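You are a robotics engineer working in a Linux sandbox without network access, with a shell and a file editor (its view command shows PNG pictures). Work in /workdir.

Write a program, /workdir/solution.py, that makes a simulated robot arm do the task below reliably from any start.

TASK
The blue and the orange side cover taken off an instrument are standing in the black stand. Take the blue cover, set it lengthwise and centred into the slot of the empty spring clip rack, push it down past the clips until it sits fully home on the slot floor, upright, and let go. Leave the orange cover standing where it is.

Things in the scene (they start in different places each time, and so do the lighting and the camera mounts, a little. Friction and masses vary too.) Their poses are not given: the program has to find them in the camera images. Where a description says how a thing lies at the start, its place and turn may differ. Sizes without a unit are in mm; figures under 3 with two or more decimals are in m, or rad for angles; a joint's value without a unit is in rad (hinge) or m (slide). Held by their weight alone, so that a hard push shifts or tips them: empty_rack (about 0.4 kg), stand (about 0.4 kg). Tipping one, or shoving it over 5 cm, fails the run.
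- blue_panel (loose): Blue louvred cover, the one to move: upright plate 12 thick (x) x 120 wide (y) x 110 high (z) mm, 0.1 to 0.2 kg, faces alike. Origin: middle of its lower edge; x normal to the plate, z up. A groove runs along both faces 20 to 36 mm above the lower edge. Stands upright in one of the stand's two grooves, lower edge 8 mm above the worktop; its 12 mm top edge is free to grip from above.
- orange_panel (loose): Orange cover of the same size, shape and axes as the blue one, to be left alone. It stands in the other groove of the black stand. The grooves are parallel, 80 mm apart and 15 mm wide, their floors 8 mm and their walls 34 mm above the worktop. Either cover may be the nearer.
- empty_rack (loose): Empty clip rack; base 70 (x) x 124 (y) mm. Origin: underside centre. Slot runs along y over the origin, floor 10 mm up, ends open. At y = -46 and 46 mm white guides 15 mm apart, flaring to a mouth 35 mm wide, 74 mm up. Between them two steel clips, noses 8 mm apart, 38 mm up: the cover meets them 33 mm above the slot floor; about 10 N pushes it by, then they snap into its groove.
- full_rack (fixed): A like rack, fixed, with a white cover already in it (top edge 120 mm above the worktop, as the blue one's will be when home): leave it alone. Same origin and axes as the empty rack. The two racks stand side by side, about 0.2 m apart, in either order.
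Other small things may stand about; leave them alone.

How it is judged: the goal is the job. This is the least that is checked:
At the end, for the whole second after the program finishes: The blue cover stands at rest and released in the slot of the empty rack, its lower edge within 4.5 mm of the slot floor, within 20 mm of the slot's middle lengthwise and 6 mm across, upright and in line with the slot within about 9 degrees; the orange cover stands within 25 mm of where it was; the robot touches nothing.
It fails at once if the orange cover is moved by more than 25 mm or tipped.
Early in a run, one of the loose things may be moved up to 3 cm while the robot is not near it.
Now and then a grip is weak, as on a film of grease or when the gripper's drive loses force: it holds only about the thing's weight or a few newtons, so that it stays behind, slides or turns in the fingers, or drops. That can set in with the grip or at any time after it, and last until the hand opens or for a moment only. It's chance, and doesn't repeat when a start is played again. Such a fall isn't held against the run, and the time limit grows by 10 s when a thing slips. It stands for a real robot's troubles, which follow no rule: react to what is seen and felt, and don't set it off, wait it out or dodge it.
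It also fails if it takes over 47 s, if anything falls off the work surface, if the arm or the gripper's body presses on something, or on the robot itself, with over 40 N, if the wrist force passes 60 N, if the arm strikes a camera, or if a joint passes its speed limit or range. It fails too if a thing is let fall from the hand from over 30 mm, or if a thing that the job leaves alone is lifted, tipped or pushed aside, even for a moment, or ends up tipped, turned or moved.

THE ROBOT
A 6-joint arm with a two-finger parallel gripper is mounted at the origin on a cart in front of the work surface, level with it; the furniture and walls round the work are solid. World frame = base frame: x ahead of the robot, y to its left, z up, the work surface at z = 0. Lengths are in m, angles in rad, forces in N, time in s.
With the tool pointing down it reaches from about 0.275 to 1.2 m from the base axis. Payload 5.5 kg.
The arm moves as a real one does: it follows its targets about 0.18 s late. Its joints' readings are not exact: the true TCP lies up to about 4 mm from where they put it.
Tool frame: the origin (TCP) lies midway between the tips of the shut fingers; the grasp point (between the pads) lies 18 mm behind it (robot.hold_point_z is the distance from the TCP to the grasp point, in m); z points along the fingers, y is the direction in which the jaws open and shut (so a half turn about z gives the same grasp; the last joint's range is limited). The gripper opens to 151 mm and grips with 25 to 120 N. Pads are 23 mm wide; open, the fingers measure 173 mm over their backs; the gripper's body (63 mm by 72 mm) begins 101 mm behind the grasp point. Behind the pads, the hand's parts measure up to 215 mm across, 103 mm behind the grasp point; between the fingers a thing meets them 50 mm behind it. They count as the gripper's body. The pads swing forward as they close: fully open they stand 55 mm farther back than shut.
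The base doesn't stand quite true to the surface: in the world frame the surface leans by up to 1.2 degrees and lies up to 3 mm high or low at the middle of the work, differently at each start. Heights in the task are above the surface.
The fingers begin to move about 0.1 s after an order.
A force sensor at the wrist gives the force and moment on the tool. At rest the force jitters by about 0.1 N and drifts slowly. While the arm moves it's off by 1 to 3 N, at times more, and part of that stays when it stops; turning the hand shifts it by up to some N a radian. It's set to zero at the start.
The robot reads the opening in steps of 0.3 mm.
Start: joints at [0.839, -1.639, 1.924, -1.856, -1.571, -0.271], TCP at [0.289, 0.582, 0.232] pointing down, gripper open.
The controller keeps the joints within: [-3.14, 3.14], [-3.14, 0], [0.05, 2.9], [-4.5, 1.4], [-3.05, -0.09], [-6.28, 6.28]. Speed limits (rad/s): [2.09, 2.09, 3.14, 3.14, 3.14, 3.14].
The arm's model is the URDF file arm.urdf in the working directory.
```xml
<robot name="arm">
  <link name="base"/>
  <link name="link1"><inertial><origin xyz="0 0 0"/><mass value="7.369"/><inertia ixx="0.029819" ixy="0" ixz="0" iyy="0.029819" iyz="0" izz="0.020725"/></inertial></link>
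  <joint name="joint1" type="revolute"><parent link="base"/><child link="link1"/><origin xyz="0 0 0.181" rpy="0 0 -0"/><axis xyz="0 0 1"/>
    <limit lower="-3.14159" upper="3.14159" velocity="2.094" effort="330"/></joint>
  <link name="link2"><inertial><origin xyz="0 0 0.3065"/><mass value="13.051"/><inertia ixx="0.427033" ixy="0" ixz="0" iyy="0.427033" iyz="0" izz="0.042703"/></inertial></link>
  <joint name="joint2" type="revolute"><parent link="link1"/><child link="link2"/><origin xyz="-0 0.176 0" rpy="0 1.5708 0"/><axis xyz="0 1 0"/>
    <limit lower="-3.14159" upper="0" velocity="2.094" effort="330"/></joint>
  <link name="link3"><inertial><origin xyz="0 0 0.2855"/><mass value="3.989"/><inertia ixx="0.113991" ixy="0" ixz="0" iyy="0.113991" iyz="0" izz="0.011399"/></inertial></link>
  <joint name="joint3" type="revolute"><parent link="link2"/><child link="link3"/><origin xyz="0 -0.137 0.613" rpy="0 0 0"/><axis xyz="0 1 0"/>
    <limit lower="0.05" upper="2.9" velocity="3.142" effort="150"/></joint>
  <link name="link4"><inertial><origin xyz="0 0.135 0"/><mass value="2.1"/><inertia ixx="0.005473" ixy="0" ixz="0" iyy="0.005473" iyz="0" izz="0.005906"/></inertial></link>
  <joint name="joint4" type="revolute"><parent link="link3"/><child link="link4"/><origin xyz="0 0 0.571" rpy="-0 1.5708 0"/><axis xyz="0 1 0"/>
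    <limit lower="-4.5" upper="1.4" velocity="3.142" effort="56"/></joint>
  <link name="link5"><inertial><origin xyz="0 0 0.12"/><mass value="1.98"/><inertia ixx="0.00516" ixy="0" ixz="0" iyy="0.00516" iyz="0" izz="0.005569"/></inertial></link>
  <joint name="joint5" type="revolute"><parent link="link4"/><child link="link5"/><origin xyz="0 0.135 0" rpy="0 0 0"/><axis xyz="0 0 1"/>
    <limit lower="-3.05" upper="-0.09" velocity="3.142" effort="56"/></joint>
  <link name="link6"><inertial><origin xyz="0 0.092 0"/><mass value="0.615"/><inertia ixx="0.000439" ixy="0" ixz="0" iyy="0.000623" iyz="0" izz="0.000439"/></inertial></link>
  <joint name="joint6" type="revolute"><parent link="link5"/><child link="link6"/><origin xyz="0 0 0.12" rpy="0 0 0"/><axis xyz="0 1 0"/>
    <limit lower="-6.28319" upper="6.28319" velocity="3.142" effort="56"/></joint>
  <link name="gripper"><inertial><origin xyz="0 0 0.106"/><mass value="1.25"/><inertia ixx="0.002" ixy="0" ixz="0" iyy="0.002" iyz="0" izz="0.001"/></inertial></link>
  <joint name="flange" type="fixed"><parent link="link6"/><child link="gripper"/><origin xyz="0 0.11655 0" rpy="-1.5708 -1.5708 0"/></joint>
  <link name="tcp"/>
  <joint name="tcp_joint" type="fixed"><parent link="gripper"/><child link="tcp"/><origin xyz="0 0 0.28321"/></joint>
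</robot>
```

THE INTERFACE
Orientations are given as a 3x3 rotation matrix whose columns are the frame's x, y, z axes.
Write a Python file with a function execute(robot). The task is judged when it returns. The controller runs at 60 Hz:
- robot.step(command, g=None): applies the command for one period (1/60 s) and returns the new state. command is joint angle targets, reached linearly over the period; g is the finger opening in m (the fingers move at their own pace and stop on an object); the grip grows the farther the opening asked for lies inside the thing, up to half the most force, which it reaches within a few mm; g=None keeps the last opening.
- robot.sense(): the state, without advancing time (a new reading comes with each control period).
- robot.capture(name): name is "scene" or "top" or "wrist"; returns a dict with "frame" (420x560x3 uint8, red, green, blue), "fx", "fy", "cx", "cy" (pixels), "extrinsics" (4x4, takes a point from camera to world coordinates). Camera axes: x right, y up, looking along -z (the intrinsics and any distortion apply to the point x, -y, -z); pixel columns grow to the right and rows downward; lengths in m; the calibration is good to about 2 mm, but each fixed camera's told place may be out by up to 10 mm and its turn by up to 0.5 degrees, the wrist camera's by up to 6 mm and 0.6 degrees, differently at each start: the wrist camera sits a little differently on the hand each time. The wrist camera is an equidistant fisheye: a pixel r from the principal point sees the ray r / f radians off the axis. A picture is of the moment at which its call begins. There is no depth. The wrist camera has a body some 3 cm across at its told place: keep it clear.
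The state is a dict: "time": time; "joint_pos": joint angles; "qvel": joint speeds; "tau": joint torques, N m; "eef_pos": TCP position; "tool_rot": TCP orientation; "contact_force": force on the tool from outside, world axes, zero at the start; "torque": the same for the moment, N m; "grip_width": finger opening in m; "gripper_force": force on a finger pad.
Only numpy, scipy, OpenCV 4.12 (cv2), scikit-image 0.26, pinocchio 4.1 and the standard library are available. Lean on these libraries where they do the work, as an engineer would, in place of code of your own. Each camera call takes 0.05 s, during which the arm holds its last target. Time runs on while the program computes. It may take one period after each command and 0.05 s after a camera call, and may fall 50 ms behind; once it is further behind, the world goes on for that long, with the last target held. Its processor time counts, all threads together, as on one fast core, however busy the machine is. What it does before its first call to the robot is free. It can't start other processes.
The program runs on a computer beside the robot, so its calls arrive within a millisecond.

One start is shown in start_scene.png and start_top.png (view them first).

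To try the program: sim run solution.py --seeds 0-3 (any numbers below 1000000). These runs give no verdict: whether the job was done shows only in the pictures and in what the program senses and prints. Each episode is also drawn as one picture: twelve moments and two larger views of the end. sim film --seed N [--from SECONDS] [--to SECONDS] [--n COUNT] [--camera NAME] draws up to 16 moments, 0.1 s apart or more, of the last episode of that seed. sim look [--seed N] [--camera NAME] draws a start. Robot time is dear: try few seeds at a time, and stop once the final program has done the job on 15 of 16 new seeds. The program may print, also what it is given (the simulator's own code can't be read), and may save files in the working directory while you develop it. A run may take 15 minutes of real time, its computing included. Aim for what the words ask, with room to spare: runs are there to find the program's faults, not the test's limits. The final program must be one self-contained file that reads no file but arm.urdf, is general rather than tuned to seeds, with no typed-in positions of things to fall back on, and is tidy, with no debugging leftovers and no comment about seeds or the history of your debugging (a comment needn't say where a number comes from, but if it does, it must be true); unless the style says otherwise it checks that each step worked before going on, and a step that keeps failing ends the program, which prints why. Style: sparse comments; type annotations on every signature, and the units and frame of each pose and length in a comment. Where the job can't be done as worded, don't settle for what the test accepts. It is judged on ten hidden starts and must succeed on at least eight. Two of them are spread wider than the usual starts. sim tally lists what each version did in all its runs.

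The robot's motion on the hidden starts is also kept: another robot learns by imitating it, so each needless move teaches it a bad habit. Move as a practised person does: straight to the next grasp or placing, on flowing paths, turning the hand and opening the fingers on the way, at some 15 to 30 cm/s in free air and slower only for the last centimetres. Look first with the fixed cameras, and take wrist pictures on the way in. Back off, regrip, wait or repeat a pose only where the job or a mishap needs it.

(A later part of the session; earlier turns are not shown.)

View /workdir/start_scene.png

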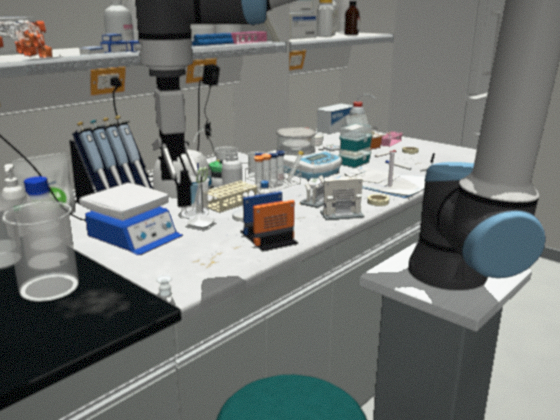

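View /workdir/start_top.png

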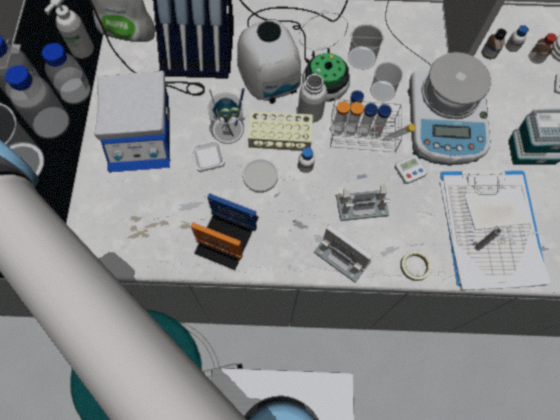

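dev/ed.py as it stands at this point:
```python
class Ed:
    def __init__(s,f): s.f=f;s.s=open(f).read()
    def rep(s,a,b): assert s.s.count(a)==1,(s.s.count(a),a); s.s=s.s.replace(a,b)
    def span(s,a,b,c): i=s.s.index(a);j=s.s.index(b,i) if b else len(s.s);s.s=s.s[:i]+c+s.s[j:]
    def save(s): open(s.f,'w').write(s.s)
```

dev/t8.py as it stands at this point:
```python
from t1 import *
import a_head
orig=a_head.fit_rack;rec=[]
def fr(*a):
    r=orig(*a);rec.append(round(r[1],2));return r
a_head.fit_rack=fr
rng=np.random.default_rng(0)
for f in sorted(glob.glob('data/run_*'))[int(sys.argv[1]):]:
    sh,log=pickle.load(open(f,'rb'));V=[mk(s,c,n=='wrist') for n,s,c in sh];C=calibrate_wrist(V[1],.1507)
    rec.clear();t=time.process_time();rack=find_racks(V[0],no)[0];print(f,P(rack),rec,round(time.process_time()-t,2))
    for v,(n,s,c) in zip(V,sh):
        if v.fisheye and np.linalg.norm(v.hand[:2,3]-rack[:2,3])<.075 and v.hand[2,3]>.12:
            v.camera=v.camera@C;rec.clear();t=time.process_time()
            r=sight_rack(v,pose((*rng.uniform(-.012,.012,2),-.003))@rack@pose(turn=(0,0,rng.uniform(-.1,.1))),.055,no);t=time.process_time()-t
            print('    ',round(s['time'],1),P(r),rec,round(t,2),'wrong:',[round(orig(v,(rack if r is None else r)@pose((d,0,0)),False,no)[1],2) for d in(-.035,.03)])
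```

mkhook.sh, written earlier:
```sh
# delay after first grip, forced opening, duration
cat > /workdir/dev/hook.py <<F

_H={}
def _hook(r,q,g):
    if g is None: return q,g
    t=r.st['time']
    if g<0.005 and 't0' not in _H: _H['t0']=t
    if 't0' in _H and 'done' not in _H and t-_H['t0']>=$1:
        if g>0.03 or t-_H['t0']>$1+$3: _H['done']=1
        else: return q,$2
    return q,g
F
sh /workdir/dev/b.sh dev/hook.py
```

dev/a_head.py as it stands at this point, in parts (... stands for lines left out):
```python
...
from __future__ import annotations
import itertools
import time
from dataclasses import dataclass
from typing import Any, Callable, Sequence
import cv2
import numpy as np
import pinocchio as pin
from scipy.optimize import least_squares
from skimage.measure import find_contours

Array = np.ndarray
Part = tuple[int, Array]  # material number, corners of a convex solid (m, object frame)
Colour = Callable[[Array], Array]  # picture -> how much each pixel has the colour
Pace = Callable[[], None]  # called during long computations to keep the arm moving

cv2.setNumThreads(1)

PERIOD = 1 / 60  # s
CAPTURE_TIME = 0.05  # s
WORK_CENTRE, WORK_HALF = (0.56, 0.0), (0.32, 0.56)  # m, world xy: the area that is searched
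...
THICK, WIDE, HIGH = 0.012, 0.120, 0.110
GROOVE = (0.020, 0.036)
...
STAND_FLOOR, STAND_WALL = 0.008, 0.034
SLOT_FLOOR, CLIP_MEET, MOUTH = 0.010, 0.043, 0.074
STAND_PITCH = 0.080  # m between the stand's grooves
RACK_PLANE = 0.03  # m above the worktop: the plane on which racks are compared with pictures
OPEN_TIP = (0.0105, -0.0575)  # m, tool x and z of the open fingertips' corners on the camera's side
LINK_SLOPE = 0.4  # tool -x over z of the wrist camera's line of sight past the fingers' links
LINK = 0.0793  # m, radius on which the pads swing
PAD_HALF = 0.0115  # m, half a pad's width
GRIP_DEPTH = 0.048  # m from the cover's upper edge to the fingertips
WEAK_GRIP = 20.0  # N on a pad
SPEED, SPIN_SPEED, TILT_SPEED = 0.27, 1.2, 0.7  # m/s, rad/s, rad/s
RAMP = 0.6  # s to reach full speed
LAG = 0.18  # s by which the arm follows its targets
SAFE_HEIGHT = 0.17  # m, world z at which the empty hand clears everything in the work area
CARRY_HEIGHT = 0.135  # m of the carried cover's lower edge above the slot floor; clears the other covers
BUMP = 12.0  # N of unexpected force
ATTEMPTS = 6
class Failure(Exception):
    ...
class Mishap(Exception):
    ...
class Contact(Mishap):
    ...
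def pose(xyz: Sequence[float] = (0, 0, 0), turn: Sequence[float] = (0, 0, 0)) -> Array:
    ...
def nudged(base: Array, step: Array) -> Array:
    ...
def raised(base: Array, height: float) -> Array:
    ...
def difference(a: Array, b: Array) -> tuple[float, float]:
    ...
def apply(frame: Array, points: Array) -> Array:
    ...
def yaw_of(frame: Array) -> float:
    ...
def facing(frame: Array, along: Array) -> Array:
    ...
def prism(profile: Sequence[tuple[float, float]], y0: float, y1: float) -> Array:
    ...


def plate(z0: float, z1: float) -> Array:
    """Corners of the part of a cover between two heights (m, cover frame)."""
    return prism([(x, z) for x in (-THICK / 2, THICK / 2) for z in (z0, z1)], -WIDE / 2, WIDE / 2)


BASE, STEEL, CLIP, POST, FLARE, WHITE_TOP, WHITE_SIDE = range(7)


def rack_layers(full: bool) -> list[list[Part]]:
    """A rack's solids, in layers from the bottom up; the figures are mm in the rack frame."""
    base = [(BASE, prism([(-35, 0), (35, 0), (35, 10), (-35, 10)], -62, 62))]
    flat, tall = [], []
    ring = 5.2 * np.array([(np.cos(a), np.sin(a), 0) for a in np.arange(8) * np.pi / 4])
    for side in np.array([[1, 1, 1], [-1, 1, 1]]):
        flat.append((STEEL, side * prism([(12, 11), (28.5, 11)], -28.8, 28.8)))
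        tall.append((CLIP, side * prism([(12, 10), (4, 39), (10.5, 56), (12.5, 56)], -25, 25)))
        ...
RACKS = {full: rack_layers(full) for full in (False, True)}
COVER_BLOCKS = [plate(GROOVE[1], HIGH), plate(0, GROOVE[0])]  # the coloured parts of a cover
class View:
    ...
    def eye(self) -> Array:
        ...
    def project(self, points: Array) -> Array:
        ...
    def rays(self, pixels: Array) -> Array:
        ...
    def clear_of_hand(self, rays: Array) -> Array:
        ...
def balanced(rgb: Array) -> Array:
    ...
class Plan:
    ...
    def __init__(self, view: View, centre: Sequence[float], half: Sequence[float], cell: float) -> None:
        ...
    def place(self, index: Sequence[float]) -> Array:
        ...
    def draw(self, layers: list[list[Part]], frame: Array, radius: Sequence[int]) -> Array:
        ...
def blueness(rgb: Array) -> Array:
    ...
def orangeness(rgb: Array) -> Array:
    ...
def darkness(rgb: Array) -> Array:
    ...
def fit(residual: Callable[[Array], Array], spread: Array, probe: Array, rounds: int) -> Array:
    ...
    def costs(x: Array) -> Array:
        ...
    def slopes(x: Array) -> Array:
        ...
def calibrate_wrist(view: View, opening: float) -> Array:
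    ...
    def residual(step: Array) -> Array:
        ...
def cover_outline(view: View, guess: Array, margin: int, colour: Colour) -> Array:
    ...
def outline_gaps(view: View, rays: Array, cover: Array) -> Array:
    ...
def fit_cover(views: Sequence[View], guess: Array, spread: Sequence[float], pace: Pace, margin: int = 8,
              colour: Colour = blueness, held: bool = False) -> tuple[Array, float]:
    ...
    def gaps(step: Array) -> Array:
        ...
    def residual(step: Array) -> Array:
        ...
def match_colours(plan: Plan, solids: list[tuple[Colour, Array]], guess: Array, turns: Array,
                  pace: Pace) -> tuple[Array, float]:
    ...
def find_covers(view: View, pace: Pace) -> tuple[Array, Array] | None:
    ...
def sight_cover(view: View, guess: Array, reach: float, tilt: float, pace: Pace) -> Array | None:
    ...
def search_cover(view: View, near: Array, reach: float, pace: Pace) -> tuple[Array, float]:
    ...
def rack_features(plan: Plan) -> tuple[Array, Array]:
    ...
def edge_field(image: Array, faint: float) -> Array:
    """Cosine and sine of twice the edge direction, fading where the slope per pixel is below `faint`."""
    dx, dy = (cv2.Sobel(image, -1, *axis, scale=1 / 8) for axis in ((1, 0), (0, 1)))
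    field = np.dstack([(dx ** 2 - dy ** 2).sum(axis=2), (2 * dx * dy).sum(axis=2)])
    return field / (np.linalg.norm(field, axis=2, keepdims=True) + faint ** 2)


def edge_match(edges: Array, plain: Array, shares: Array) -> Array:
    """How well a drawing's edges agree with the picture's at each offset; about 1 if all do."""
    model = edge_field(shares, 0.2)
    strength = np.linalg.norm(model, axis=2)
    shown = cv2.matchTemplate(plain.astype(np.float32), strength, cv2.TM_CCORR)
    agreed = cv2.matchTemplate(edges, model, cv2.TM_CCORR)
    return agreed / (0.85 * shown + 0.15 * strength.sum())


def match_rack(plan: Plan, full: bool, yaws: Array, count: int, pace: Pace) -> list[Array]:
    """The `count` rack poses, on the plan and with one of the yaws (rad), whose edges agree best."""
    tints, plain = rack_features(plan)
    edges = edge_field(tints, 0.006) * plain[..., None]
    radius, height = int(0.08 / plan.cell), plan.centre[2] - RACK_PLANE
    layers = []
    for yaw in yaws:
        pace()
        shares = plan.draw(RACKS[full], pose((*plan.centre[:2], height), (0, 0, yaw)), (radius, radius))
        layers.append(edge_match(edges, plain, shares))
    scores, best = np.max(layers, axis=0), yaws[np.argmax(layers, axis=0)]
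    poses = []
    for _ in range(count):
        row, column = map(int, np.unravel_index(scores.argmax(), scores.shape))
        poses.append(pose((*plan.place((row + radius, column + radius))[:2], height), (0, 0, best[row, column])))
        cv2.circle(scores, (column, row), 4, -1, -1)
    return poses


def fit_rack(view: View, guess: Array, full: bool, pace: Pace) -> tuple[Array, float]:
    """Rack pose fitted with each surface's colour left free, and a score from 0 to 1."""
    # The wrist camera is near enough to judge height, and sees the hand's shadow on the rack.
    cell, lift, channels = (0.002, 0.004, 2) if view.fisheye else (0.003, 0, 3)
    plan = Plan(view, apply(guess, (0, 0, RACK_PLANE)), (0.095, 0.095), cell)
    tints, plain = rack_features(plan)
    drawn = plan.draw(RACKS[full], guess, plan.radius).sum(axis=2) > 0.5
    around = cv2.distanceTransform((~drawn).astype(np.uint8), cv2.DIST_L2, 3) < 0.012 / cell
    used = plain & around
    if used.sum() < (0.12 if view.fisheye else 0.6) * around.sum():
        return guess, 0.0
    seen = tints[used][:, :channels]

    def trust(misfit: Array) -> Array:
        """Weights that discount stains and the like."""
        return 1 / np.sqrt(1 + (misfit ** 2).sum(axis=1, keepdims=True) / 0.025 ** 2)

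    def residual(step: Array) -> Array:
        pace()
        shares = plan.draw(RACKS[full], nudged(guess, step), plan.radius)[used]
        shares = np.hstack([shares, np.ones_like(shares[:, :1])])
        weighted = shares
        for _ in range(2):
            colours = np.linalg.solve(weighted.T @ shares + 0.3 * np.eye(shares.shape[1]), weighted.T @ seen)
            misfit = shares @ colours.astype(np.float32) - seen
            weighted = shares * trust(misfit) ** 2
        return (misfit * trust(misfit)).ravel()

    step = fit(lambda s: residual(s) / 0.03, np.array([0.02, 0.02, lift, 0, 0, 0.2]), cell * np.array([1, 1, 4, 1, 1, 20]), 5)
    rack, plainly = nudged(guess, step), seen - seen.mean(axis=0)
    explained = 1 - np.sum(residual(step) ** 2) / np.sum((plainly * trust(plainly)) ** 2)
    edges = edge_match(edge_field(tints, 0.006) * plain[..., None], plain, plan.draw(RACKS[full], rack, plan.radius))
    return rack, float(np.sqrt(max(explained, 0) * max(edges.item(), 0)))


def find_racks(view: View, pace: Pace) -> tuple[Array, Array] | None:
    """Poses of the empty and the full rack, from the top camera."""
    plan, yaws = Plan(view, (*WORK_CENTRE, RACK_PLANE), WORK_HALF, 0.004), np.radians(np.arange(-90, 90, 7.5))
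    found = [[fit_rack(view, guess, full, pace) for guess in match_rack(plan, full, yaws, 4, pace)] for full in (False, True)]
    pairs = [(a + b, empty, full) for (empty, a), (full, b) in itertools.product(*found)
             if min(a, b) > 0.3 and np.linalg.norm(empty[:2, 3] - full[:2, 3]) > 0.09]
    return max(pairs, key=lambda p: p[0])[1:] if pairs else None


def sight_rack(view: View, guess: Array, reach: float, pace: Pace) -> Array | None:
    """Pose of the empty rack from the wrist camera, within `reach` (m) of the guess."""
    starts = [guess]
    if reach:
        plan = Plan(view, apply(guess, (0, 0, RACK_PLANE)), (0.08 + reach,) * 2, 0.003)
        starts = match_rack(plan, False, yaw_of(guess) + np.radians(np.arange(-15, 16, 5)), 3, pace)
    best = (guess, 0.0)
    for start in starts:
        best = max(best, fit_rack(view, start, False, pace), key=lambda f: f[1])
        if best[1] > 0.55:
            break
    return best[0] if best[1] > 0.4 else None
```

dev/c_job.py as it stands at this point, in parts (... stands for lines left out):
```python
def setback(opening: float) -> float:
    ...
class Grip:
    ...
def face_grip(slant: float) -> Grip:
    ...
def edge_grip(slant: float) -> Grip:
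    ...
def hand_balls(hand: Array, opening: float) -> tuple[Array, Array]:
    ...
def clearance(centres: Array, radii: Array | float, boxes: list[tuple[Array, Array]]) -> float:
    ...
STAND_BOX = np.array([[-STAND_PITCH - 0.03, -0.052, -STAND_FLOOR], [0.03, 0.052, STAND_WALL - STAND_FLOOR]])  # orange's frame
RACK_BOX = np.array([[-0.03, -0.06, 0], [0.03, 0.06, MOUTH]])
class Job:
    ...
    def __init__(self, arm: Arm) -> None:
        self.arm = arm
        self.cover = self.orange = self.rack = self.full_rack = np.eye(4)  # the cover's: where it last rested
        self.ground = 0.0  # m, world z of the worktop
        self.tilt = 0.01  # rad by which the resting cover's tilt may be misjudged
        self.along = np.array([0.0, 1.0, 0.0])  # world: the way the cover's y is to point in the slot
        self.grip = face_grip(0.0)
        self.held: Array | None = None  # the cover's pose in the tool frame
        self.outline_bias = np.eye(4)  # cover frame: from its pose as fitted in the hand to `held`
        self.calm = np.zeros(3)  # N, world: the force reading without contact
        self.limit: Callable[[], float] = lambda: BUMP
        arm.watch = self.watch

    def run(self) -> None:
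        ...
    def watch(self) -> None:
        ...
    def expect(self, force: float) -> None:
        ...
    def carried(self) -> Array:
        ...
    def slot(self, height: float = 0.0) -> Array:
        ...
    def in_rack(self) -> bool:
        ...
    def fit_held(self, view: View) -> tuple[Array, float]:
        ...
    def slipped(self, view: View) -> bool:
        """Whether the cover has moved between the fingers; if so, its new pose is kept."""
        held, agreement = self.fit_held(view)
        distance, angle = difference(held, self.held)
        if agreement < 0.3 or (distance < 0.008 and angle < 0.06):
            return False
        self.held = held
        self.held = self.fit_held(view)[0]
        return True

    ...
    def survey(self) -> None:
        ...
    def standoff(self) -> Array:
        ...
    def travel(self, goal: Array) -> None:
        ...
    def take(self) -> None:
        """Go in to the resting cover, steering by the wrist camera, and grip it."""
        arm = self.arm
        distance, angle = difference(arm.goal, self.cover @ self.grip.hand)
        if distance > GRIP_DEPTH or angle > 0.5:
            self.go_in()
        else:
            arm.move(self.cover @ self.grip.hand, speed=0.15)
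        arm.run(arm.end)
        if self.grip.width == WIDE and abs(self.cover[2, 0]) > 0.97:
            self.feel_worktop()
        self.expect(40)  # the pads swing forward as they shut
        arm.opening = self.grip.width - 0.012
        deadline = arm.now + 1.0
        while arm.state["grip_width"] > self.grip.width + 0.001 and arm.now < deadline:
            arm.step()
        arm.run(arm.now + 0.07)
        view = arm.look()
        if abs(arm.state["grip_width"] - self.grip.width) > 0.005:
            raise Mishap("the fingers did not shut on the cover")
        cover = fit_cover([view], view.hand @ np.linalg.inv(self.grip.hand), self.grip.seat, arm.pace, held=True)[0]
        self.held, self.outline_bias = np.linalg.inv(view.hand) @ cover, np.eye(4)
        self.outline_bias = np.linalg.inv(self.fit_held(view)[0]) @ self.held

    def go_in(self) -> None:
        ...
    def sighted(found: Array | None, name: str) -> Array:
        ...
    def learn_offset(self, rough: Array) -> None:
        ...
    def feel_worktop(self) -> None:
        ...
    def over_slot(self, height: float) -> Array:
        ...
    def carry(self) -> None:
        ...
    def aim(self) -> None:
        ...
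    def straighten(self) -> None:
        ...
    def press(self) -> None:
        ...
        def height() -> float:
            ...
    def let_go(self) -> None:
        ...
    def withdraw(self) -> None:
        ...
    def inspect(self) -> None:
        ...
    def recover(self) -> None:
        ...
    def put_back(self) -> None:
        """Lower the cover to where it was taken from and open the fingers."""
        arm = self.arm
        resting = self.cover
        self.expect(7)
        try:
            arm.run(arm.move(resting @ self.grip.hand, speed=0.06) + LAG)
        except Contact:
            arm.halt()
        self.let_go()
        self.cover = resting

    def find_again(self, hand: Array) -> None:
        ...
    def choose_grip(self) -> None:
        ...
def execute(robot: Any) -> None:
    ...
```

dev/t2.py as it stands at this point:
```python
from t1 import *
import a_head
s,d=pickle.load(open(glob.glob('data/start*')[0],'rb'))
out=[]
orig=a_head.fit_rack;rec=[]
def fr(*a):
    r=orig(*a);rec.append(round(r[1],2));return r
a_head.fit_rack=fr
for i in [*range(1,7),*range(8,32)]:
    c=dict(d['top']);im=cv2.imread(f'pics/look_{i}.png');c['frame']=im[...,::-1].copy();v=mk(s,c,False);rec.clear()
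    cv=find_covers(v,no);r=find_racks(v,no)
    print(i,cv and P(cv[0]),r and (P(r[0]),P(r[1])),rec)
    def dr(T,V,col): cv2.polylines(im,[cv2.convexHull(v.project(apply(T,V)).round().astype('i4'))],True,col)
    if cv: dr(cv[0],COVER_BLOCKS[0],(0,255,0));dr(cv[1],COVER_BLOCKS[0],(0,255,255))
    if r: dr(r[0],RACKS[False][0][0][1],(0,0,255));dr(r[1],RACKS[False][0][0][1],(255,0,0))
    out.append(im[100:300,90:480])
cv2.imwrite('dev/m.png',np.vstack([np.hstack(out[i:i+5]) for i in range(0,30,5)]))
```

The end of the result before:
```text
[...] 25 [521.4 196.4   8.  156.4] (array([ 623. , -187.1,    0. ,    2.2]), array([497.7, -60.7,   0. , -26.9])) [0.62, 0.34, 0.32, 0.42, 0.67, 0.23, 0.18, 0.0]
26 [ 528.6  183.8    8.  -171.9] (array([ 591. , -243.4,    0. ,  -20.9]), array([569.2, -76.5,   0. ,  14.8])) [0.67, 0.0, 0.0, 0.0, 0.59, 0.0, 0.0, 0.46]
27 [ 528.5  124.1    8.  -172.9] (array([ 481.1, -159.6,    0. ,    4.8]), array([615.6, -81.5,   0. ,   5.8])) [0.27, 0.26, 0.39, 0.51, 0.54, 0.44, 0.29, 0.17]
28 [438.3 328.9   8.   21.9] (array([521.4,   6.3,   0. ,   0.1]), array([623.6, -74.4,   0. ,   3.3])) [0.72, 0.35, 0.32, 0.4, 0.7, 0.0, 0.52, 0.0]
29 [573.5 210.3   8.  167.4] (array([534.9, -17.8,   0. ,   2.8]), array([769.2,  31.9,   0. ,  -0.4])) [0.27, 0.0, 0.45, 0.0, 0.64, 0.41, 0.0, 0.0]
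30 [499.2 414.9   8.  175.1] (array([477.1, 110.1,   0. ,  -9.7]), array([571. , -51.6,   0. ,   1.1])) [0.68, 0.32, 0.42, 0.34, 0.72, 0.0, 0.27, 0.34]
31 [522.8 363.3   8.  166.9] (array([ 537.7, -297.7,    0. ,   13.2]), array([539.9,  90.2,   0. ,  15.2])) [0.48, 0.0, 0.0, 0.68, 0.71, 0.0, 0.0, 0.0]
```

```bash
cd /workdir; python3 - <<'E'
import sys;sys.path.insert(0,'dev')
from ed import Ed
e=Ed('dev/a_head.py')
e.rep("WHITE_SIDE = range(7)\n","""WHITE_SIDE = range(7)
# Typical tints (see rack_features) of these surfaces.
RACK_TINTS = np.float32([[0.05, 0.0, -0.024], [0.03, -0.01, -0.008], [0.03, -0.01, -0.048], [-0.04, 0.01, -0.04],
                         [-0.04, 0.01, -0.012], [-0.04, 0.01, 0.008], [-0.04, 0.01, -0.04]])
""")
e.span("def edge_match","    scores, best = ",'''def edge_scorer(tints: Array, plain: Array) -> Scorer:
    """Scores by edge directions, which stains, shadows and a half-hidden rack upset little."""
    edges = edge_field(tints, 0.006) * plain[..., None]

    def score(shares: Array) -> Array:
        model = edge_field(shares, 0.2)
        strength = np.linalg.norm(model, axis=2)
        shown = cv2.matchTemplate(plain.astype(np.float32), strength, cv2.TM_CCORR)
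        return cv2.matchTemplate(edges, model, cv2.TM_CCORR) / (0.85 * shown + 0.15 * strength.sum())
    return score


def tint_scorer(tints: Array, plain: Array) -> Scorer:
    """Scores by the surfaces' typical tints, which tell a distant rack from clutter."""
    tints = tints * plain[..., None]

    def score(shares: Array) -> Array:
        return cv2.matchTemplate(tints, shares @ RACK_TINTS[:shares.shape[2]], cv2.TM_CCOEFF_NORMED)
    return score


def match_rack(plan: Plan, scorer: Scorer, full: bool, yaws: Array, count: int, apart: float, pace: Pace) -> list[Array]:
    """The `count` best rack poses on the plan, at least `apart` (m) apart, each with one of the yaws (rad)."""
    radius, height = int(0.08 / plan.cell), plan.centre[2] - RACK_PLANE
    layers = []
    for yaw in yaws:
        pace()
        layers.append(scorer(plan.draw(RACKS[full], pose((*plan.centre[:2], height), (0, 0, yaw)), (radius, radius))))
''')
e.rep("(column, row), 4, -1, -1)","(column, row), int(apart / plan.cell), -1, -1)")
e.rep("edge_match(edge_field(tints, 0.006) * plain[..., None], plain, plan.draw","edge_scorer(tints, plain)(plan.draw")
e.rep('''0.004), np.radians(np.arange(-90, 90, 7.5))
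    found = [[fit_rack(view, guess, full, pace) for guess in match_rack(plan, full, yaws, 4, pace)] for full in (False, True)]
''','''0.005), np.radians(np.arange(-90, 90, 10))
    scorer = tint_scorer(*rack_features(plan))
    found = [[fit_rack(view, guess, full, pace) for guess in match_rack(plan, scorer, full, yaws, 5, 0.04, pace)]
             for full in (False, True)]
''')
e.rep('''        starts = match_rack(plan, False, yaw_of(guess) + np.radians(np.arange(-15, 16, 5)), 3, pace)
''','''        yaws = yaw_of(guess) + np.radians(np.arange(-15, 16, 5))
        starts = match_rack(plan, edge_scorer(*rack_features(plan)), False, yaws, 3, 0.012, pace)
''')
e.rep("Pace = Callable","Scorer = Callable[[Array], Array]  # drawing (see Plan.draw) -> its score at each offset on a plan\nPace = Callable")
e.save()
e=Ed('dev/c_job.py')
e.rep("self.tilt = 0.01 ","self.tilt = 0.0 ")
e.rep("agreement < 0.3 or","agreement < 0.4 or")
e.rep('''        resting = self.cover
        self.expect(7)
        try:
            arm.run(arm.move(resting @ self.grip.hand, speed=0.06) + LAG)
        except Contact:
            arm.halt()
''','''        resting = self.cover
        lifted = self.carried()[2, 3] - resting[2, 3]
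        if lifted > 0.006:
            self.expect(7)
            try:
                arm.run(arm.move(raised(arm.goal, -lifted), speed=0.08) + LAG)
            except Contact:
                arm.halt()
''')
e.rep("distance > GRIP_DEPTH or angle","distance > GRIP_DEPTH + 0.01 or angle")
e.save()
E
export OMP_NUM_THREADS=1 OPENBLAS_NUM_THREADS=1; python3 dev/t8.py 0 | grep data;python3 dev/t2.py | cut -c1-190; (for s in $(seq 30 59); do sim look --seed $s --camera top; done) | tail -1
```

```text
data/run_2222652.pkl [467.1  71.7   0.  -14.6] [0.69, 0.45, 0.13, 0.16, 0.03, 0.68, 0.24, 0.51, 0.23, 0.1] 0.81
data/run_2222764.pkl [ 441.8 -171.2    0.    13.9] [0.67, 0.42, 0.18, 0.13, 0.0, 0.71, 0.27, 0.32, 0.53, 0.0] 0.84
data/run_2226846.pkl [467.1  71.7   0.  -14.6] [0.69, 0.45, 0.13, 0.16, 0.03, 0.68, 0.24, 0.51, 0.23, 0.1] 0.81
data/run_2226877.pkl [605.  -76.7   0.   -8.6] [0.73, 0.44, 0.17, 0.05, 0.19, 0.7, 0.48, 0.29, 0.16, 0.27] 0.79
data/run_2226911.pkl [ 615.  -263.3    0.    18.3] [0.67, 0.48, 0.17, 0.0, 0.13, 0.69, 0.49, 0.13, 0.26, 0.39] 0.92
data/run_2226986.pkl [ 566.  -275.3    0.    18.5] [0.63, 0.37, 0.14, 0.16, 0.09, 0.66, 0.48, 0.33, 0.23, 0.0] 0.97
data/run_2228842.pkl [535.3 -67.5   0.   -4.2] [0.6, 0.15, 0.43, 0.0, 0.0, 0.0, 0.65, 0.12, 0.46, 0.21] 0.87
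data/run_2229303.pkl [ 518.1 -131.5    0.   -17.9] [0.71, 0.44, 0.0, 0.2, 0.08, 0.67, 0.0, 0.18, 0.53, 0.33] 0.93
data/run_2230288.pkl [ 617.4 -286.     0.    20.1] [0.62, 0.46, 0.14, 0.17, 0.22, 0.69, 0.16, 0.48, 0.27, 0.0] 0.9
1 [482.1 202.1   8.  175.4] (array([ 441.6, -171.3,    0. ,   14. ]), array([544.8, -32.2,   0. ,  -3.9])) [0.67, 0.4, 0.16, 0.0, 0.16, 0.7, 0.28, 0.34, 0.54, 0.0]
2 [ 532.5  414.9    8.  -147.3] (array([507.2,  80.4,   0. , -12.4]), array([694.3, -82.4,   0. ,  25.5])) [0.7, 0.43, 0.08, 0.09, 0.11, 0.66, 0.24, 0.53, 0.3, 0.1]
3 [578.9 213.1   8.  159.8] (array([ 590.2, -260.6,    0. ,   20.1]), array([610.2, -27.1,   0. ,  -8.3])) [0.61, 0.36, 0.11, 0.11, 0.1, 0.63, 0.47, 0.26, 0.3, 0.0]
4 [ 539.1  187.5    8.  -174.9] (array([623.7, -64.4,   0. ,  -9.5]), array([ 614.8, -233.4,    0. ,  -14.8])) [0.73, 0.43, 0.13, 0.13, 0.13, 0.7, 0.47, 0.3, 0.16, 0.05]
5 [545.9 199.2   8.  165.9] (array([ 637.7, -241.1,    0. ,   21.1]), array([574.7, -67.9,   0. ,  13.1])) [0.69, 0.49, 0.14, 0.0, 0.09, 0.7, 0.49, 0.16, 0.3, 0.41]
6 [444.5 210.3   8.   -7.9] (array([551. , -50.4,   0. ,  -2.4]), array([ 547. , -256.5,    0. ,    3.1])) [0.58, 0.17, 0.45, 0.0, 0.0, 0.66, 0.0, 0.14, 0.43, 0.23]
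8 [518.9 380.7   8.   -9.6] (array([ 537.1, -108.3,    0. ,  -21.1]), array([561.4, 134.6,   0. ,   2.7])) [0.69, 0.43, 0.2, 0.06, 0.18, 0.63, 0.19, 0.28, 0.48, 0.28]
9 [534.6 262.9   8.  149.5] (array([ 671.7, -250.2,    0. ,   24.9]), array([457.1, -19.8,   0. , -30.8])) [0.62, 0.46, 0.18, 0.12, 0.11, 0.7, 0.46, 0.35, 0.1, 0.13]
10 [410.4 307.2   8.   21.7] (array([ 644.6, -157.9,    0. ,   -6.3]), array([559. ,  34.3,   0. ,  26.9])) [0.68, 0.14, 0.23, 0.47, 0.0, 0.69, 0.44, 0.06, 0.09, 0.0]
11 [500.3 145.    8.   -9.1] (array([ 638.2, -141.1,    0. ,  -10.5]), array([ 479.8, -108.8,    0. ,  -29.5])) [0.63, 0.45, 0.28, 0.1, 0.11, 0.67, 0.44, 0.13, 0.35, 0.4]
12 [530.3 142.9   8.  148. ] (array([ 659.3, -189.8,    0. ,   -9.9]), array([455.8, -86.3,   0. , -27.6])) [0.68, 0.42, 0.08, 0.1, 0.07, 0.7, 0.46, 0.17, 0.26, 0.01]
13 [423.1 195.6   8.  -19.8] (array([ 403.5, -278.7,    0. ,    5.4]), array([518.2, -75.9,   0. ,  17. ])) [0.61, 0.32, 0.05, 0.08, 0.0, 0.63, 0.22, 0.2, 0.37, 0.03]
14 [577.5 189.    8.  171.1] (array([ 440.7, -156.3,    0. ,   -2.7]), array([ 662.2, -104.2,    0. ,   12.9])) [0.64, 0.42, 0.07, 0.11, 0.08, 0.63, 0.3, 0.5, 0.3, 0.0]
15 [530.8 193.3   8.  177.7] (array([ 553.7, -284.4,    0. ,   -1.4]), array([522.1, -94.9,   0. ,  -1.3])) [0.68, 0.45, 0.09, 0.06, 0.1, 0.71, 0.48, 0.28, 0.3, 0.0]
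16 [461.9 304.4   8.   29.9] (array([521.9,  -0.9,   0. , -10.4]), array([ 654.6, -100. ,    0. ,   14.5])) [0.7, 0.43, 0.15, 0.04, 0.06, 0.67, 0.53, 0.2, 0.27, 0.0]
17 [501.5 403.5   8.  -29.6] (array([ 607.5, -252.7,    0. ,   -6.5]), array([491.3,  95.6,   0. , -17.3])) [0.69, 0.49, 0.11, 0.16, 0.25, 0.75, 0.46, 0.18, 0.22, 0.14]
18 [540.9 141.9   8.  168.1] (array([ 635.9, -112.4,    0. ,    4.9]), array([ 495. , -111. ,    0. ,   14.7])) [0.66, 0.42, 0.14, 0.12, 0.18, 0.65, 0.15, 0.43, 0.0, 0.21]
19 [444.6 267.2   8.   -2.9] (array([ 652. , -177.7,    0. ,    3.7]), array([531.9,  10.7,   0. ,  -8.7])) [0.69, 0.4, 0.0, 0.12, 0.14, 0.68, 0.45, 0.13, 0.2, 0.0]
20 [466.8 256.2   8.  -28.2] (array([ 598.9, -208.3,    0. ,    7.7]), array([507.6, -42.4,   0. , -27.3])) [0.61, 0.44, 0.06, 0.12, 0.04, 0.67, 0.43, 0.36, 0.17, 0.15]
21 [457.  359.7   8.  -16.1] (array([455.6,  91.1,   0. ,  -2.4]), array([ 574.5, -132.2,    0. ,  -15. ])) [0.67, 0.39, 0.08, 0.12, 0.08, 0.69, 0.19, 0.53, 0.31, 0.28]
22 [407.3 210.5   8.    9.3] (array([ 588.4, -191.4,    0. ,   16.4]), array([506.9, -40.7,   0. ,   7.9])) [0.56, 0.35, 0.11, 0.19, 0.14, 0.57, 0.19, 0.2, 0.37, 0.11]
23 [463.9 297.3   8.  -29.8] (array([519.6,  47.9,   0. , -12.1]), array([ 400.9, -165.4,    0. ,  -15.2])) [0.59, 0.25, 0.14, 0.34, 0.18, 0.62, 0.5, 0.16, 0.19, 0.2]
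24 [484.  229.9   8.    2.2] (array([438.7, -77.2,   0. ,  -4.6]), array([ 533. , -206.5,    0. ,   -8.2])) [0.66, 0.44, 0.15, 0.13, 0.13, 0.64, 0.14, 0.34, 0.1, 0.32]
25 [521.4 196.4   8.  156.4] (array([ 622.9, -187.1,    0. ,    2.4]), array([497.6, -61.1,   0. , -26.9])) [0.62, 0.41, 0.06, 0.08, 0.07, 0.66, 0.42, 0.13, 0.28, 0.15]
26 [ 528.6  183.8    8.  -171.9] (array([ 591.1, -243.4,    0. ,  -20.8]), array([568.9, -76. ,   0. ,  14.6])) [0.67, 0.43, 0.17, 0.1, 0.14, 0.59, 0.46, 0.12, 0.13, 0.11]
27 [ 528.5  124.1    8.  -172.9] (array([ 481. , -159.7,    0. ,    4.2]), array([615.4, -81.6,   0. ,   5.8])) [0.48, 0.33, 0.08, 0.11, 0.12, 0.53, 0.36, 0.1, 0.09, 0.08]
28 [438.3 328.9   8.   21.9] (array([521.6,   6.5,   0. ,   0.5]), array([623.6, -74.4,   0. ,   3.2])) [0.72, 0.4, 0.07, 0.07, 0.07, 0.7, 0.33, 0.51, 0.31, 0.12]
29 [573.5 210.3   8.  167.4] (array([ 632.4, -222.9,    0. ,   10.1]), array([533.7, -17.6,   0. ,   3.1])) [0.61, 0.45, 0.11, 0.02, 0.12, 0.64, 0.41, 0.28, 0.25, 0.18]
30 [499.2 414.9   8.  175.1] (array([477.1, 110.1,   0. ,  -9.9]), array([571. , -51.4,   0. ,   1.4])) [0.69, 0.42, 0.08, 0.04, 0.05, 0.72, 0.51, 0.31, 0.07, 0.32]
31 [522.8 363.3   8.  166.9] (array([ 537.7, -297.8,    0. ,   13. ]), array([539.8,  90.2,   0. ,  15.3])) [0.68, 0.48, 0.0, 0.14, 0.15, 0.71, 0.5, 0.32, 0.17, 0.11]
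picture: /workdir/pics/look_73.png
```

```bash
cd /workdir; sed -i 's/full, yaws, 5, 0.04/full, yaws, 4, 0.04/' dev/a_head.py; sed 's/\[\*range(1,7),\*range(8,32)\]/range(44,74)/' dev/t2.py > dev/t2b.py; export OMP_NUM_THREADS=1 OPENBLAS_NUM_THREADS=1;python3 dev/t2b.py | sed 's/.*) \[/[/' | paste - -
sh dev/mkhook.sh 4.0 0.01205 99; sim run dev/try.py --seeds 8; sh dev/mkhook.sh 3.0 0.016 0.4; sim run dev/try.py --seeds 9; sh dev/mkhook.sh 0.95 0.016 0.4; sim run dev/try.py --seeds 10
```

View /workdir/dev/m.png

```text
[0.64, 0.35, 0.05, 0.08, 0.63, 0.44, 0.24, 0.3]	[0.52, 0.15, 0.16, 0.4, 0.15, 0.64, 0.37, 0.07]
[0.49, 0.66, 0.12, 0.19, 0.68, 0.23, 0.23, 0.44]	[0.64, 0.38, 0.2, 0.22, 0.68, 0.45, 0.27, 0.24]
[0.68, 0.37, 0.11, 0.16, 0.68, 0.5, 0.15, 0.0]	[0.65, 0.46, 0.26, 0.08, 0.64, 0.53, 0.17, 0.0]
[0.62, 0.43, 0.16, 0.0, 0.15, 0.67, 0.45, 0.0]	[0.67, 0.44, 0.11, 0.24, 0.64, 0.44, 0.14, 0.25]
[0.71, 0.43, 0.21, 0.09, 0.71, 0.45, 0.11, 0.33]	[0.7, 0.44, 0.2, 0.13, 0.66, 0.18, 0.32, 0.34]
[0.73, 0.45, 0.2, 0.23, 0.72, 0.33, 0.59, 0.27]	[0.71, 0.49, 0.19, 0.22, 0.72, 0.53, 0.17, 0.26]
[0.59, 0.42, 0.0, 0.24, 0.64, 0.45, 0.09, 0.31]	[0.7, 0.41, 0.14, 0.21, 0.66, 0.11, 0.49, 0.13]
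[0.65, 0.33, 0.09, 0.07, 0.64, 0.45, 0.25, 0.2]	[0.54, 0.35, 0.02, 0.12, 0.63, 0.44, 0.09, 0.27]
[0.65, 0.4, 0.15, 0.16, 0.73, 0.17, 0.5, 0.0]	[0.74, 0.51, 0.09, 0.06, 0.76, 0.56, 0.32, 0.33]
[0.58, 0.27, 0.13, 0.14, 0.63, 0.14, 0.47, 0.0]	[0.72, 0.45, 0.16, 0.15, 0.68, 0.27, 0.55, 0.3]
[0.63, 0.38, 0.09, 0.08, 0.63, 0.49, 0.28, 0.3]	[0.67, 0.45, 0.18, 0.28, 0.66, 0.46, 0.16, 0.07]
[0.64, 0.44, 0.0, 0.09, 0.67, 0.14, 0.14, 0.14]	[0.62, 0.44, 0.22, 0.07, 0.68, 0.42, 0.36, 0.22]
[0.62, 0.44, 0.24, 0.22, 0.47, 0.17, 0.66, 0.17]	[0.7, 0.41, 0.11, 0.22, 0.66, 0.49, 0.25, 0.3]
[0.6, 0.28, 0.03, 0.13, 0.54, 0.45, 0.18, 0.23]	[0.73, 0.51, 0.25, 0.2, 0.71, 0.48, 0.0, 0.05]
[0.54, 0.39, 0.12, 0.12, 0.39, 0.53, 0.1, 0.04]	[0.64, 0.43, 0.14, 0.17, 0.63, 0.0, 0.15, 0.5]
seed 8: ran (11.18 s)
  peaks (forces smoothed over 0.04 s; joint_speed as a share of its limit): {'wrist_N': 23.91, 'joint_speed': 0.37}
  printed:
      [0.13] calibrate_wrist [ 2.   0.3 -0.6  0.  -0.1  0. ]
      [0.28] find_covers [416.1 293.7   8.    0.    0.   18.1]
      [1.25] find_racks [array([ 621.6, -190.6,    0. ,    0. ,   -0. ,   -9.9]), array([547.9,   9.1,   0. ,   0. ,   0. ,  23.1])]
      [1.92] sight_cover [411.5 294.8   5.5   0.    0.   18.2]
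      [2.33] sight_cover [411.4 294.9   3.5   0.    0.   18.3]
      [3.53] held [ 0.  -0.2  0.9 -0.2 -0.   0. ] 0.57 61 | lat [0.5 1.5]
      [4.07] held [-0.   0.  -0.3  0.   0.   0. ] 0.56 59 | lat [0.5 1.5]
      [4.63] held [ 0.   0.7 -2.5  0.7  0.   0. ] 0.62 59 | lat [0.5 1.5]
      [5.23] held [-0.  -1.9 -7.6 -0.6 -0.  -0. ] 0.89 65 | lat [0.5 1.5]
      [5.82] held [ 0.  -1.4 -6.4 -0.4 -0.   0. ] 0.9 65 | lat [0.5 1.5]
      [6.73] sight_rack [ 637.5 -182.7   -6.5    0.    -0.   -10.1]
      [6.75] held [-0.  -1.1 -5.9 -0.4 -0.  -0. ] 0.89 65 | lat [0.5 1.5]
      [7.22] sight_rack [ 637.3 -181.6   -6.6    0.    -0.    -9.5]
      [7.27] held [ 0.  -1.1 -6.8 -0.4 -0.   0. ] 0.9 1 | lat [0.5 1.5]
      [8.35] held [  0.    2.6 -32.1  -0.1  -0.   -0. ] 0.67 10 | lat [0.5 1.5]
      [8.45] held [0.  0.3 3.7 0.1 0.  0. ] 0.65 13 | lat [3.  1.5]
      [8.45] let go at [ 1.5  1.9 -6.7 -0.2 -0.1  0. ]
      [9.58] sight_cover [ 638.9 -179.7    3.7    0.3   -0.3   -9.8]
      [9.70] sight_rack [ 637.1 -181.3   -4.9    0.    -0.   -10. ]
    9.9 s: the cover is home (1.5 mm across, 1.9 mm along, -1.4 mm up, as seen)
    data/run_2233945.pkl
seed 8 drawn, picture: /workdir/pics/film_12_8.png
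1 run
seed 9: ran (19.42 s)
  peaks (forces smoothed over 0.04 s; joint_speed as a share of its limit): {'wrist_N': 25.26, 'joint_speed': 0.26}
  printed:
      [0.13] calibrate_wrist [-2.  -1.2 -2.3 -0.   0.1  0.1]
      [0.28] find_covers [490.5 151.5   8.    0.   -0.   -5.6]
      [1.28] find_racks [array([ 647.2, -133.7,    0. ,    0. ,   -0. ,   -7.6]), array([ 483.4, -108.9,    0. ,    0. ,   -0. ,  -26.5])]
      [2.53] sight_cover [474.9 151.7   8.8   0.   -0.   -6.2]
      [2.95] sight_cover [473.8 148.9   9.8   0.   -0.   -6.3]
      [4.13] held [ 0.  -0.3  1.  -0.3 -0.  -0. ] 0.6 61 | lat [-0.1 -0.1]
      [4.67] held [ 0.  -0.  -0.6  0.   0.   0. ] 0.69 60 | lat [-0.1 -0.1]
      [5.25] held [-0.   0.6 -2.4  0.4 -0.   0. ] 0.86 60 | lat [-0.1 -0.1]
      [5.83] held [-0.  -0.5 -4.6  0.3 -0.   0. ] 0.88 60 | lat [-0.1 -0.1]
      [6.55] sight_rack [ 654.2 -126.8   -2.8    0.    -0.    -7.3]
      [6.57] held [ 0.   0.2 -3.2  0.4  0.  -0. ] 0.88 60 | lat [-0.1 -0.1]
      [7.02] sight_rack [ 655.1 -126.3   -6.1    0.    -0.    -6.9]
      [7.03] held [-0.   2.2 -5.3  3.8  0.  -0. ] 0.39 0 | lat [-0.1 -0.1]
    7.3 s: the cover has left the hand
      [9.48] search_cover (array([651.9, -58.8,  94.4,  88. ,  -4.9,  -6.8]), array([-0.018,  0.999,  0.034]), 0.62)
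      [11.93] search_cover (array([ 653.7, -138. ,   36.1,  -13.3,  -17.2,  172.2]), array([-0.141, -0.204,  0.969]), 0.92)
      grip 0.012 [  0.    0.   62.  127.3 127.3   0. ] tool z [ 0.163  0.187 -0.969] place [ 0.  0. -1.]
      [12.75] sight_cover [ 654.5 -137.6   39.2   11.1   -8.9   -6.1]
      [13.18] sight_cover [ 656.6 -138.    38.    11.3   -9.5   -6.1]
      [14.33] held [-0.  -0.3  0.9 -0.3 -0.   0. ] 0.8 61 | lat [-0.5  0.5]
      [14.60] held [ 0.  -0.   0.3 -0.  -0.   0. ] 0.83 61 | lat [-0.5  0.5]
      [14.87] held [-0.  -0.4  0.1 -0.3  0.   0. ] 0.82 61 | lat [-0.5  0.5]
      [15.13] held [-0.  -0.4 -0.3 -0.3  0.  -0. ] 0.85 61 | lat [-0.5  0.5]
      [15.40] held [-0.  -0.4 -0.  -0.2 -0.  -0. ] 0.86 61 | lat [-0.5  0.5]
      [15.67] held [ 0.  -0.   1.4 -0.   0.  -0. ] 0.89 61 | lat [-0.5  0.5]
      [15.93] held [-0.   0.1  2.1 -0.1  0.  -0. ] 0.89 61 | lat [-0.5  0.5]
      [16.20] held [-0.  -0.3  1.9 -0.3 -0.  -0. ] 0.89 61 | lat [-0.5  0.5]
      [16.47] held [-0.  -0.1  1.9 -0.2 -0.  -0. ] 0.89 61 | lat [-0.5  0.5]
      [16.67] held [-0.   0.3  2.4  0.1  0.  -0. ] 0.86 65 | lat [-0.5  0.5]
      [16.67] let go at [ 1.2 -0.3  0.6 -0.  -0.1  0. ]
      [17.82] sight_cover [ 656.7 -126.6    5.     0.1    0.1   -6.9]
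      [17.93] sight_rack [ 654.9 -125.4   -6.1    0.    -0.    -6.8]
    18.1 s: the cover is home (2.0 mm across, -0.9 mm along, 1.1 mm up, as seen)
    data/run_2234816.pkl
seed 9 drawn, picture: /workdir/pics/film_13_9.png
1 run
seed 10: stopped at 47.00 s: out of time (47.0 s)
  peaks (forces smoothed over 0.04 s; joint_speed as a share of its limit): {'wrist_N': 38.31, 'joint_speed': 0.43}
  printed:
      [0.13] calibrate_wrist [ 3.9  1.   2.7  0.  -0.2 -0. ]
      [0.28] find_covers [523.5 114.6   8.    0.    0.  144.4]
      [1.35] find_racks [array([ 622.5, -230.2,    0. ,    0. ,   -0. ,  -14.7]), array([ 428.5, -112.3,    0. ,    0. ,   -0. ,  -31.7])]
      [2.72] sight_cover [519.4 113.6  11.    0.   -0.  -34.4]
      [3.13] sight_cover [519.  113.1  17.2   0.   -0.  -34.6]
      [4.32] held [-0.  -0.2  1.  -0.3  0.  -0. ] 0.62 61 | lat [ 0.4 -0.8]
      [4.85] held [-0.   0.2  0.1  0.  -0.  -0. ] 0.62 60 | lat [ 0.4 -0.8]
    5.4 s: the cover has left the hand
      [7.50] search_cover (array([505.4,  87.3,  32.2, -66.4,  19.6, 131.8]), array([-0.801, -0.014,  0.599]), 0.91)
      grip 0.012 [  0.    0.   62.  127.3 127.3   0. ] tool z [ 0.665 -0.446 -0.599] place [ 0.  0. -1.]
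      [9.43] sight_cover None
    9.4 s: the wrist camera does not see the cover
      [10.92] search_cover (array([593.7, -40.2,  -2. ,  -8.9,  11.9,  59.8]), array([-0.243, -0.028,  0.97 ]), 0.16)
      [14.62] search_cover (array([505.8,  88.3,  32.1, -65.4,  19.7, 132.4]), array([-0.793, -0.008,  0.609]), 0.92)
      grip 0.12 [-16.2   0.   57.9 165.8   0.  -70.1] tool z [ 0.1   -0.059 -0.993] place [ 0.694 -0.182 -0.697]
      [16.55] sight_cover [505.1  88.8  31.6 -15.5 -51.2 -32.4]
      [16.95] sight_cover [505.1  88.8  32.  -15.3 -51.4 -32.7]
      [18.12] held [-0.  -0.  -0.1 -0.  -0.2 -0. ] 0.76 83 | lat [53.4 -0.3]
      [18.70] held [-1.8  0.  -0.1  0.   1.1  0. ] 0.75 88 | lat [53.4 -0.3]
      [19.28] held [-2.4 -0.  -0.4  0.   1.3  0. ] 0.74 88 | lat [53.4 -0.3]
      [19.85] held [-2.1 -0.   0.3  0.   2.4  0. ] 0.75 88 | lat [53.4 -0.3]
      [20.43] held [-2.3  0.  -0.2  0.   1.7  0. ] 0.75 88 | lat [53.4 -0.3]
      [21.02] held [-2.5 -0.  -0.3 -0.   1.8 -0. ] 0.73 88 | lat [53.4 -0.3]
      [21.60] held [-1.5 -0.   0.9 -0.   3.5  0. ] 0.66 88 | lat [53.4 -0.3]
      [21.62] held [ 0.1 -0.   0.1 -0.   0.2  0. ] 0.66 88 | lat [51.7 -0.3]
      [22.20] held [-2.5  0.  -1.9 -0.  -1.  -0. ] 0.75 88 | lat [51.7 -0.3]
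      [23.32] sight_rack [ 631.8 -251.4   -3.1    0.    -0.   -13.8]
      [23.33] held [-1.6  0.  -1.7 -0.  -1.7 -0. ] 0.59 88 | lat [51.7 -0.3]
      [23.88] sight_rack [ 632.8 -251.6   -4.5    0.    -0.   -13.9]
      [23.90] held [ 0.2  0.   0.  -0.  -0.2 -0. ] 0.51 88 | lat [51.7 -0.3]
      [24.98] held [-0.7 -0.  -1.5 -0.  -1.5  0. ] 0.56 89 | lat [51.7 -0.3]
      [25.27] held [ 0.  -0.  -1.5 -0.  -2.5  0. ] 0.56 88 | lat [51.7 -0.3]
      [25.55] held [ 1.1  0.   0.1  0.  -4.6  0. ] 0.51 88 | lat [51.7 -0.3]
      [25.57] held [ 0.1  0.   0.1  0.  -0.3  0. ] 0.51 88 | lat [52.5 -0.3]
    25.6 s: the cover slides in the fingers
      [25.82] held [ 0.2  0.   0.  -0.   0.1  0. ] 0.41 88 | lat [52.5 -0.3]
      [25.82] let go at [ 1.6 -0.2  5.2 -0.  -4.9 -0. ]
      grip 0.012 [  0.    0.   62.  127.3 127.3   0. ] tool z [-0.082  0.021 -0.996] place [ 0.  0. -1.]
      [29.18] sight_cover [ 669.7 -301.4   16.     4.9   10.6  -28.7]
      [30.15] sight_cover [ 640.5 -333.    18.8    1.9   17.9  -43.2]
    31.6 s: met 57 N of resistance
    31.6 s: met 56 N of resistance
      [34.37] search_cover (array([ 629.1, -338.3,  107.4,  100.4,   57.6, -102.9]), array([-0.979, -0.196, -0.064]), 0.6)
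      [36.53] search_cover (array([ 536.8, -431.3,   52.9,   14. ,   -7.3,    7.2]), array([0.14 , 0.233, 0.962]), 0.59)
      [38.72] search_cover (array([ 528.7, -492.5,  122.4,   61.6,   21.7, -119.4]), array([-0.794,  0.073,  0.603]), 0.54)
      [41.62] search_cover (array([ 728.1, -364.1,  144. ,  105. ,   37.7,  -80. ]), array([-0.96 ,  0.241, -0.146]), 0.6)
      [44.22] search_cover (array([ 784.5, -299.5,   99. ,   50.9,   17. , -105. ]), array([-0.692,  0.192,  0.696]), 0.59)
      grip 0.12 [-16.2   0.   57.9 165.8   0.  -70.1] tool z [ 0.387  0.646 -0.658] place [ 0.696 -0.173 -0.697]
      [45.98] sight_cover None
    46.0 s: the wrist camera does not see the cover
    data/run_2236103.pkl
seed 10 drawn, picture: /workdir/pics/film_14_10.png
1 run
```

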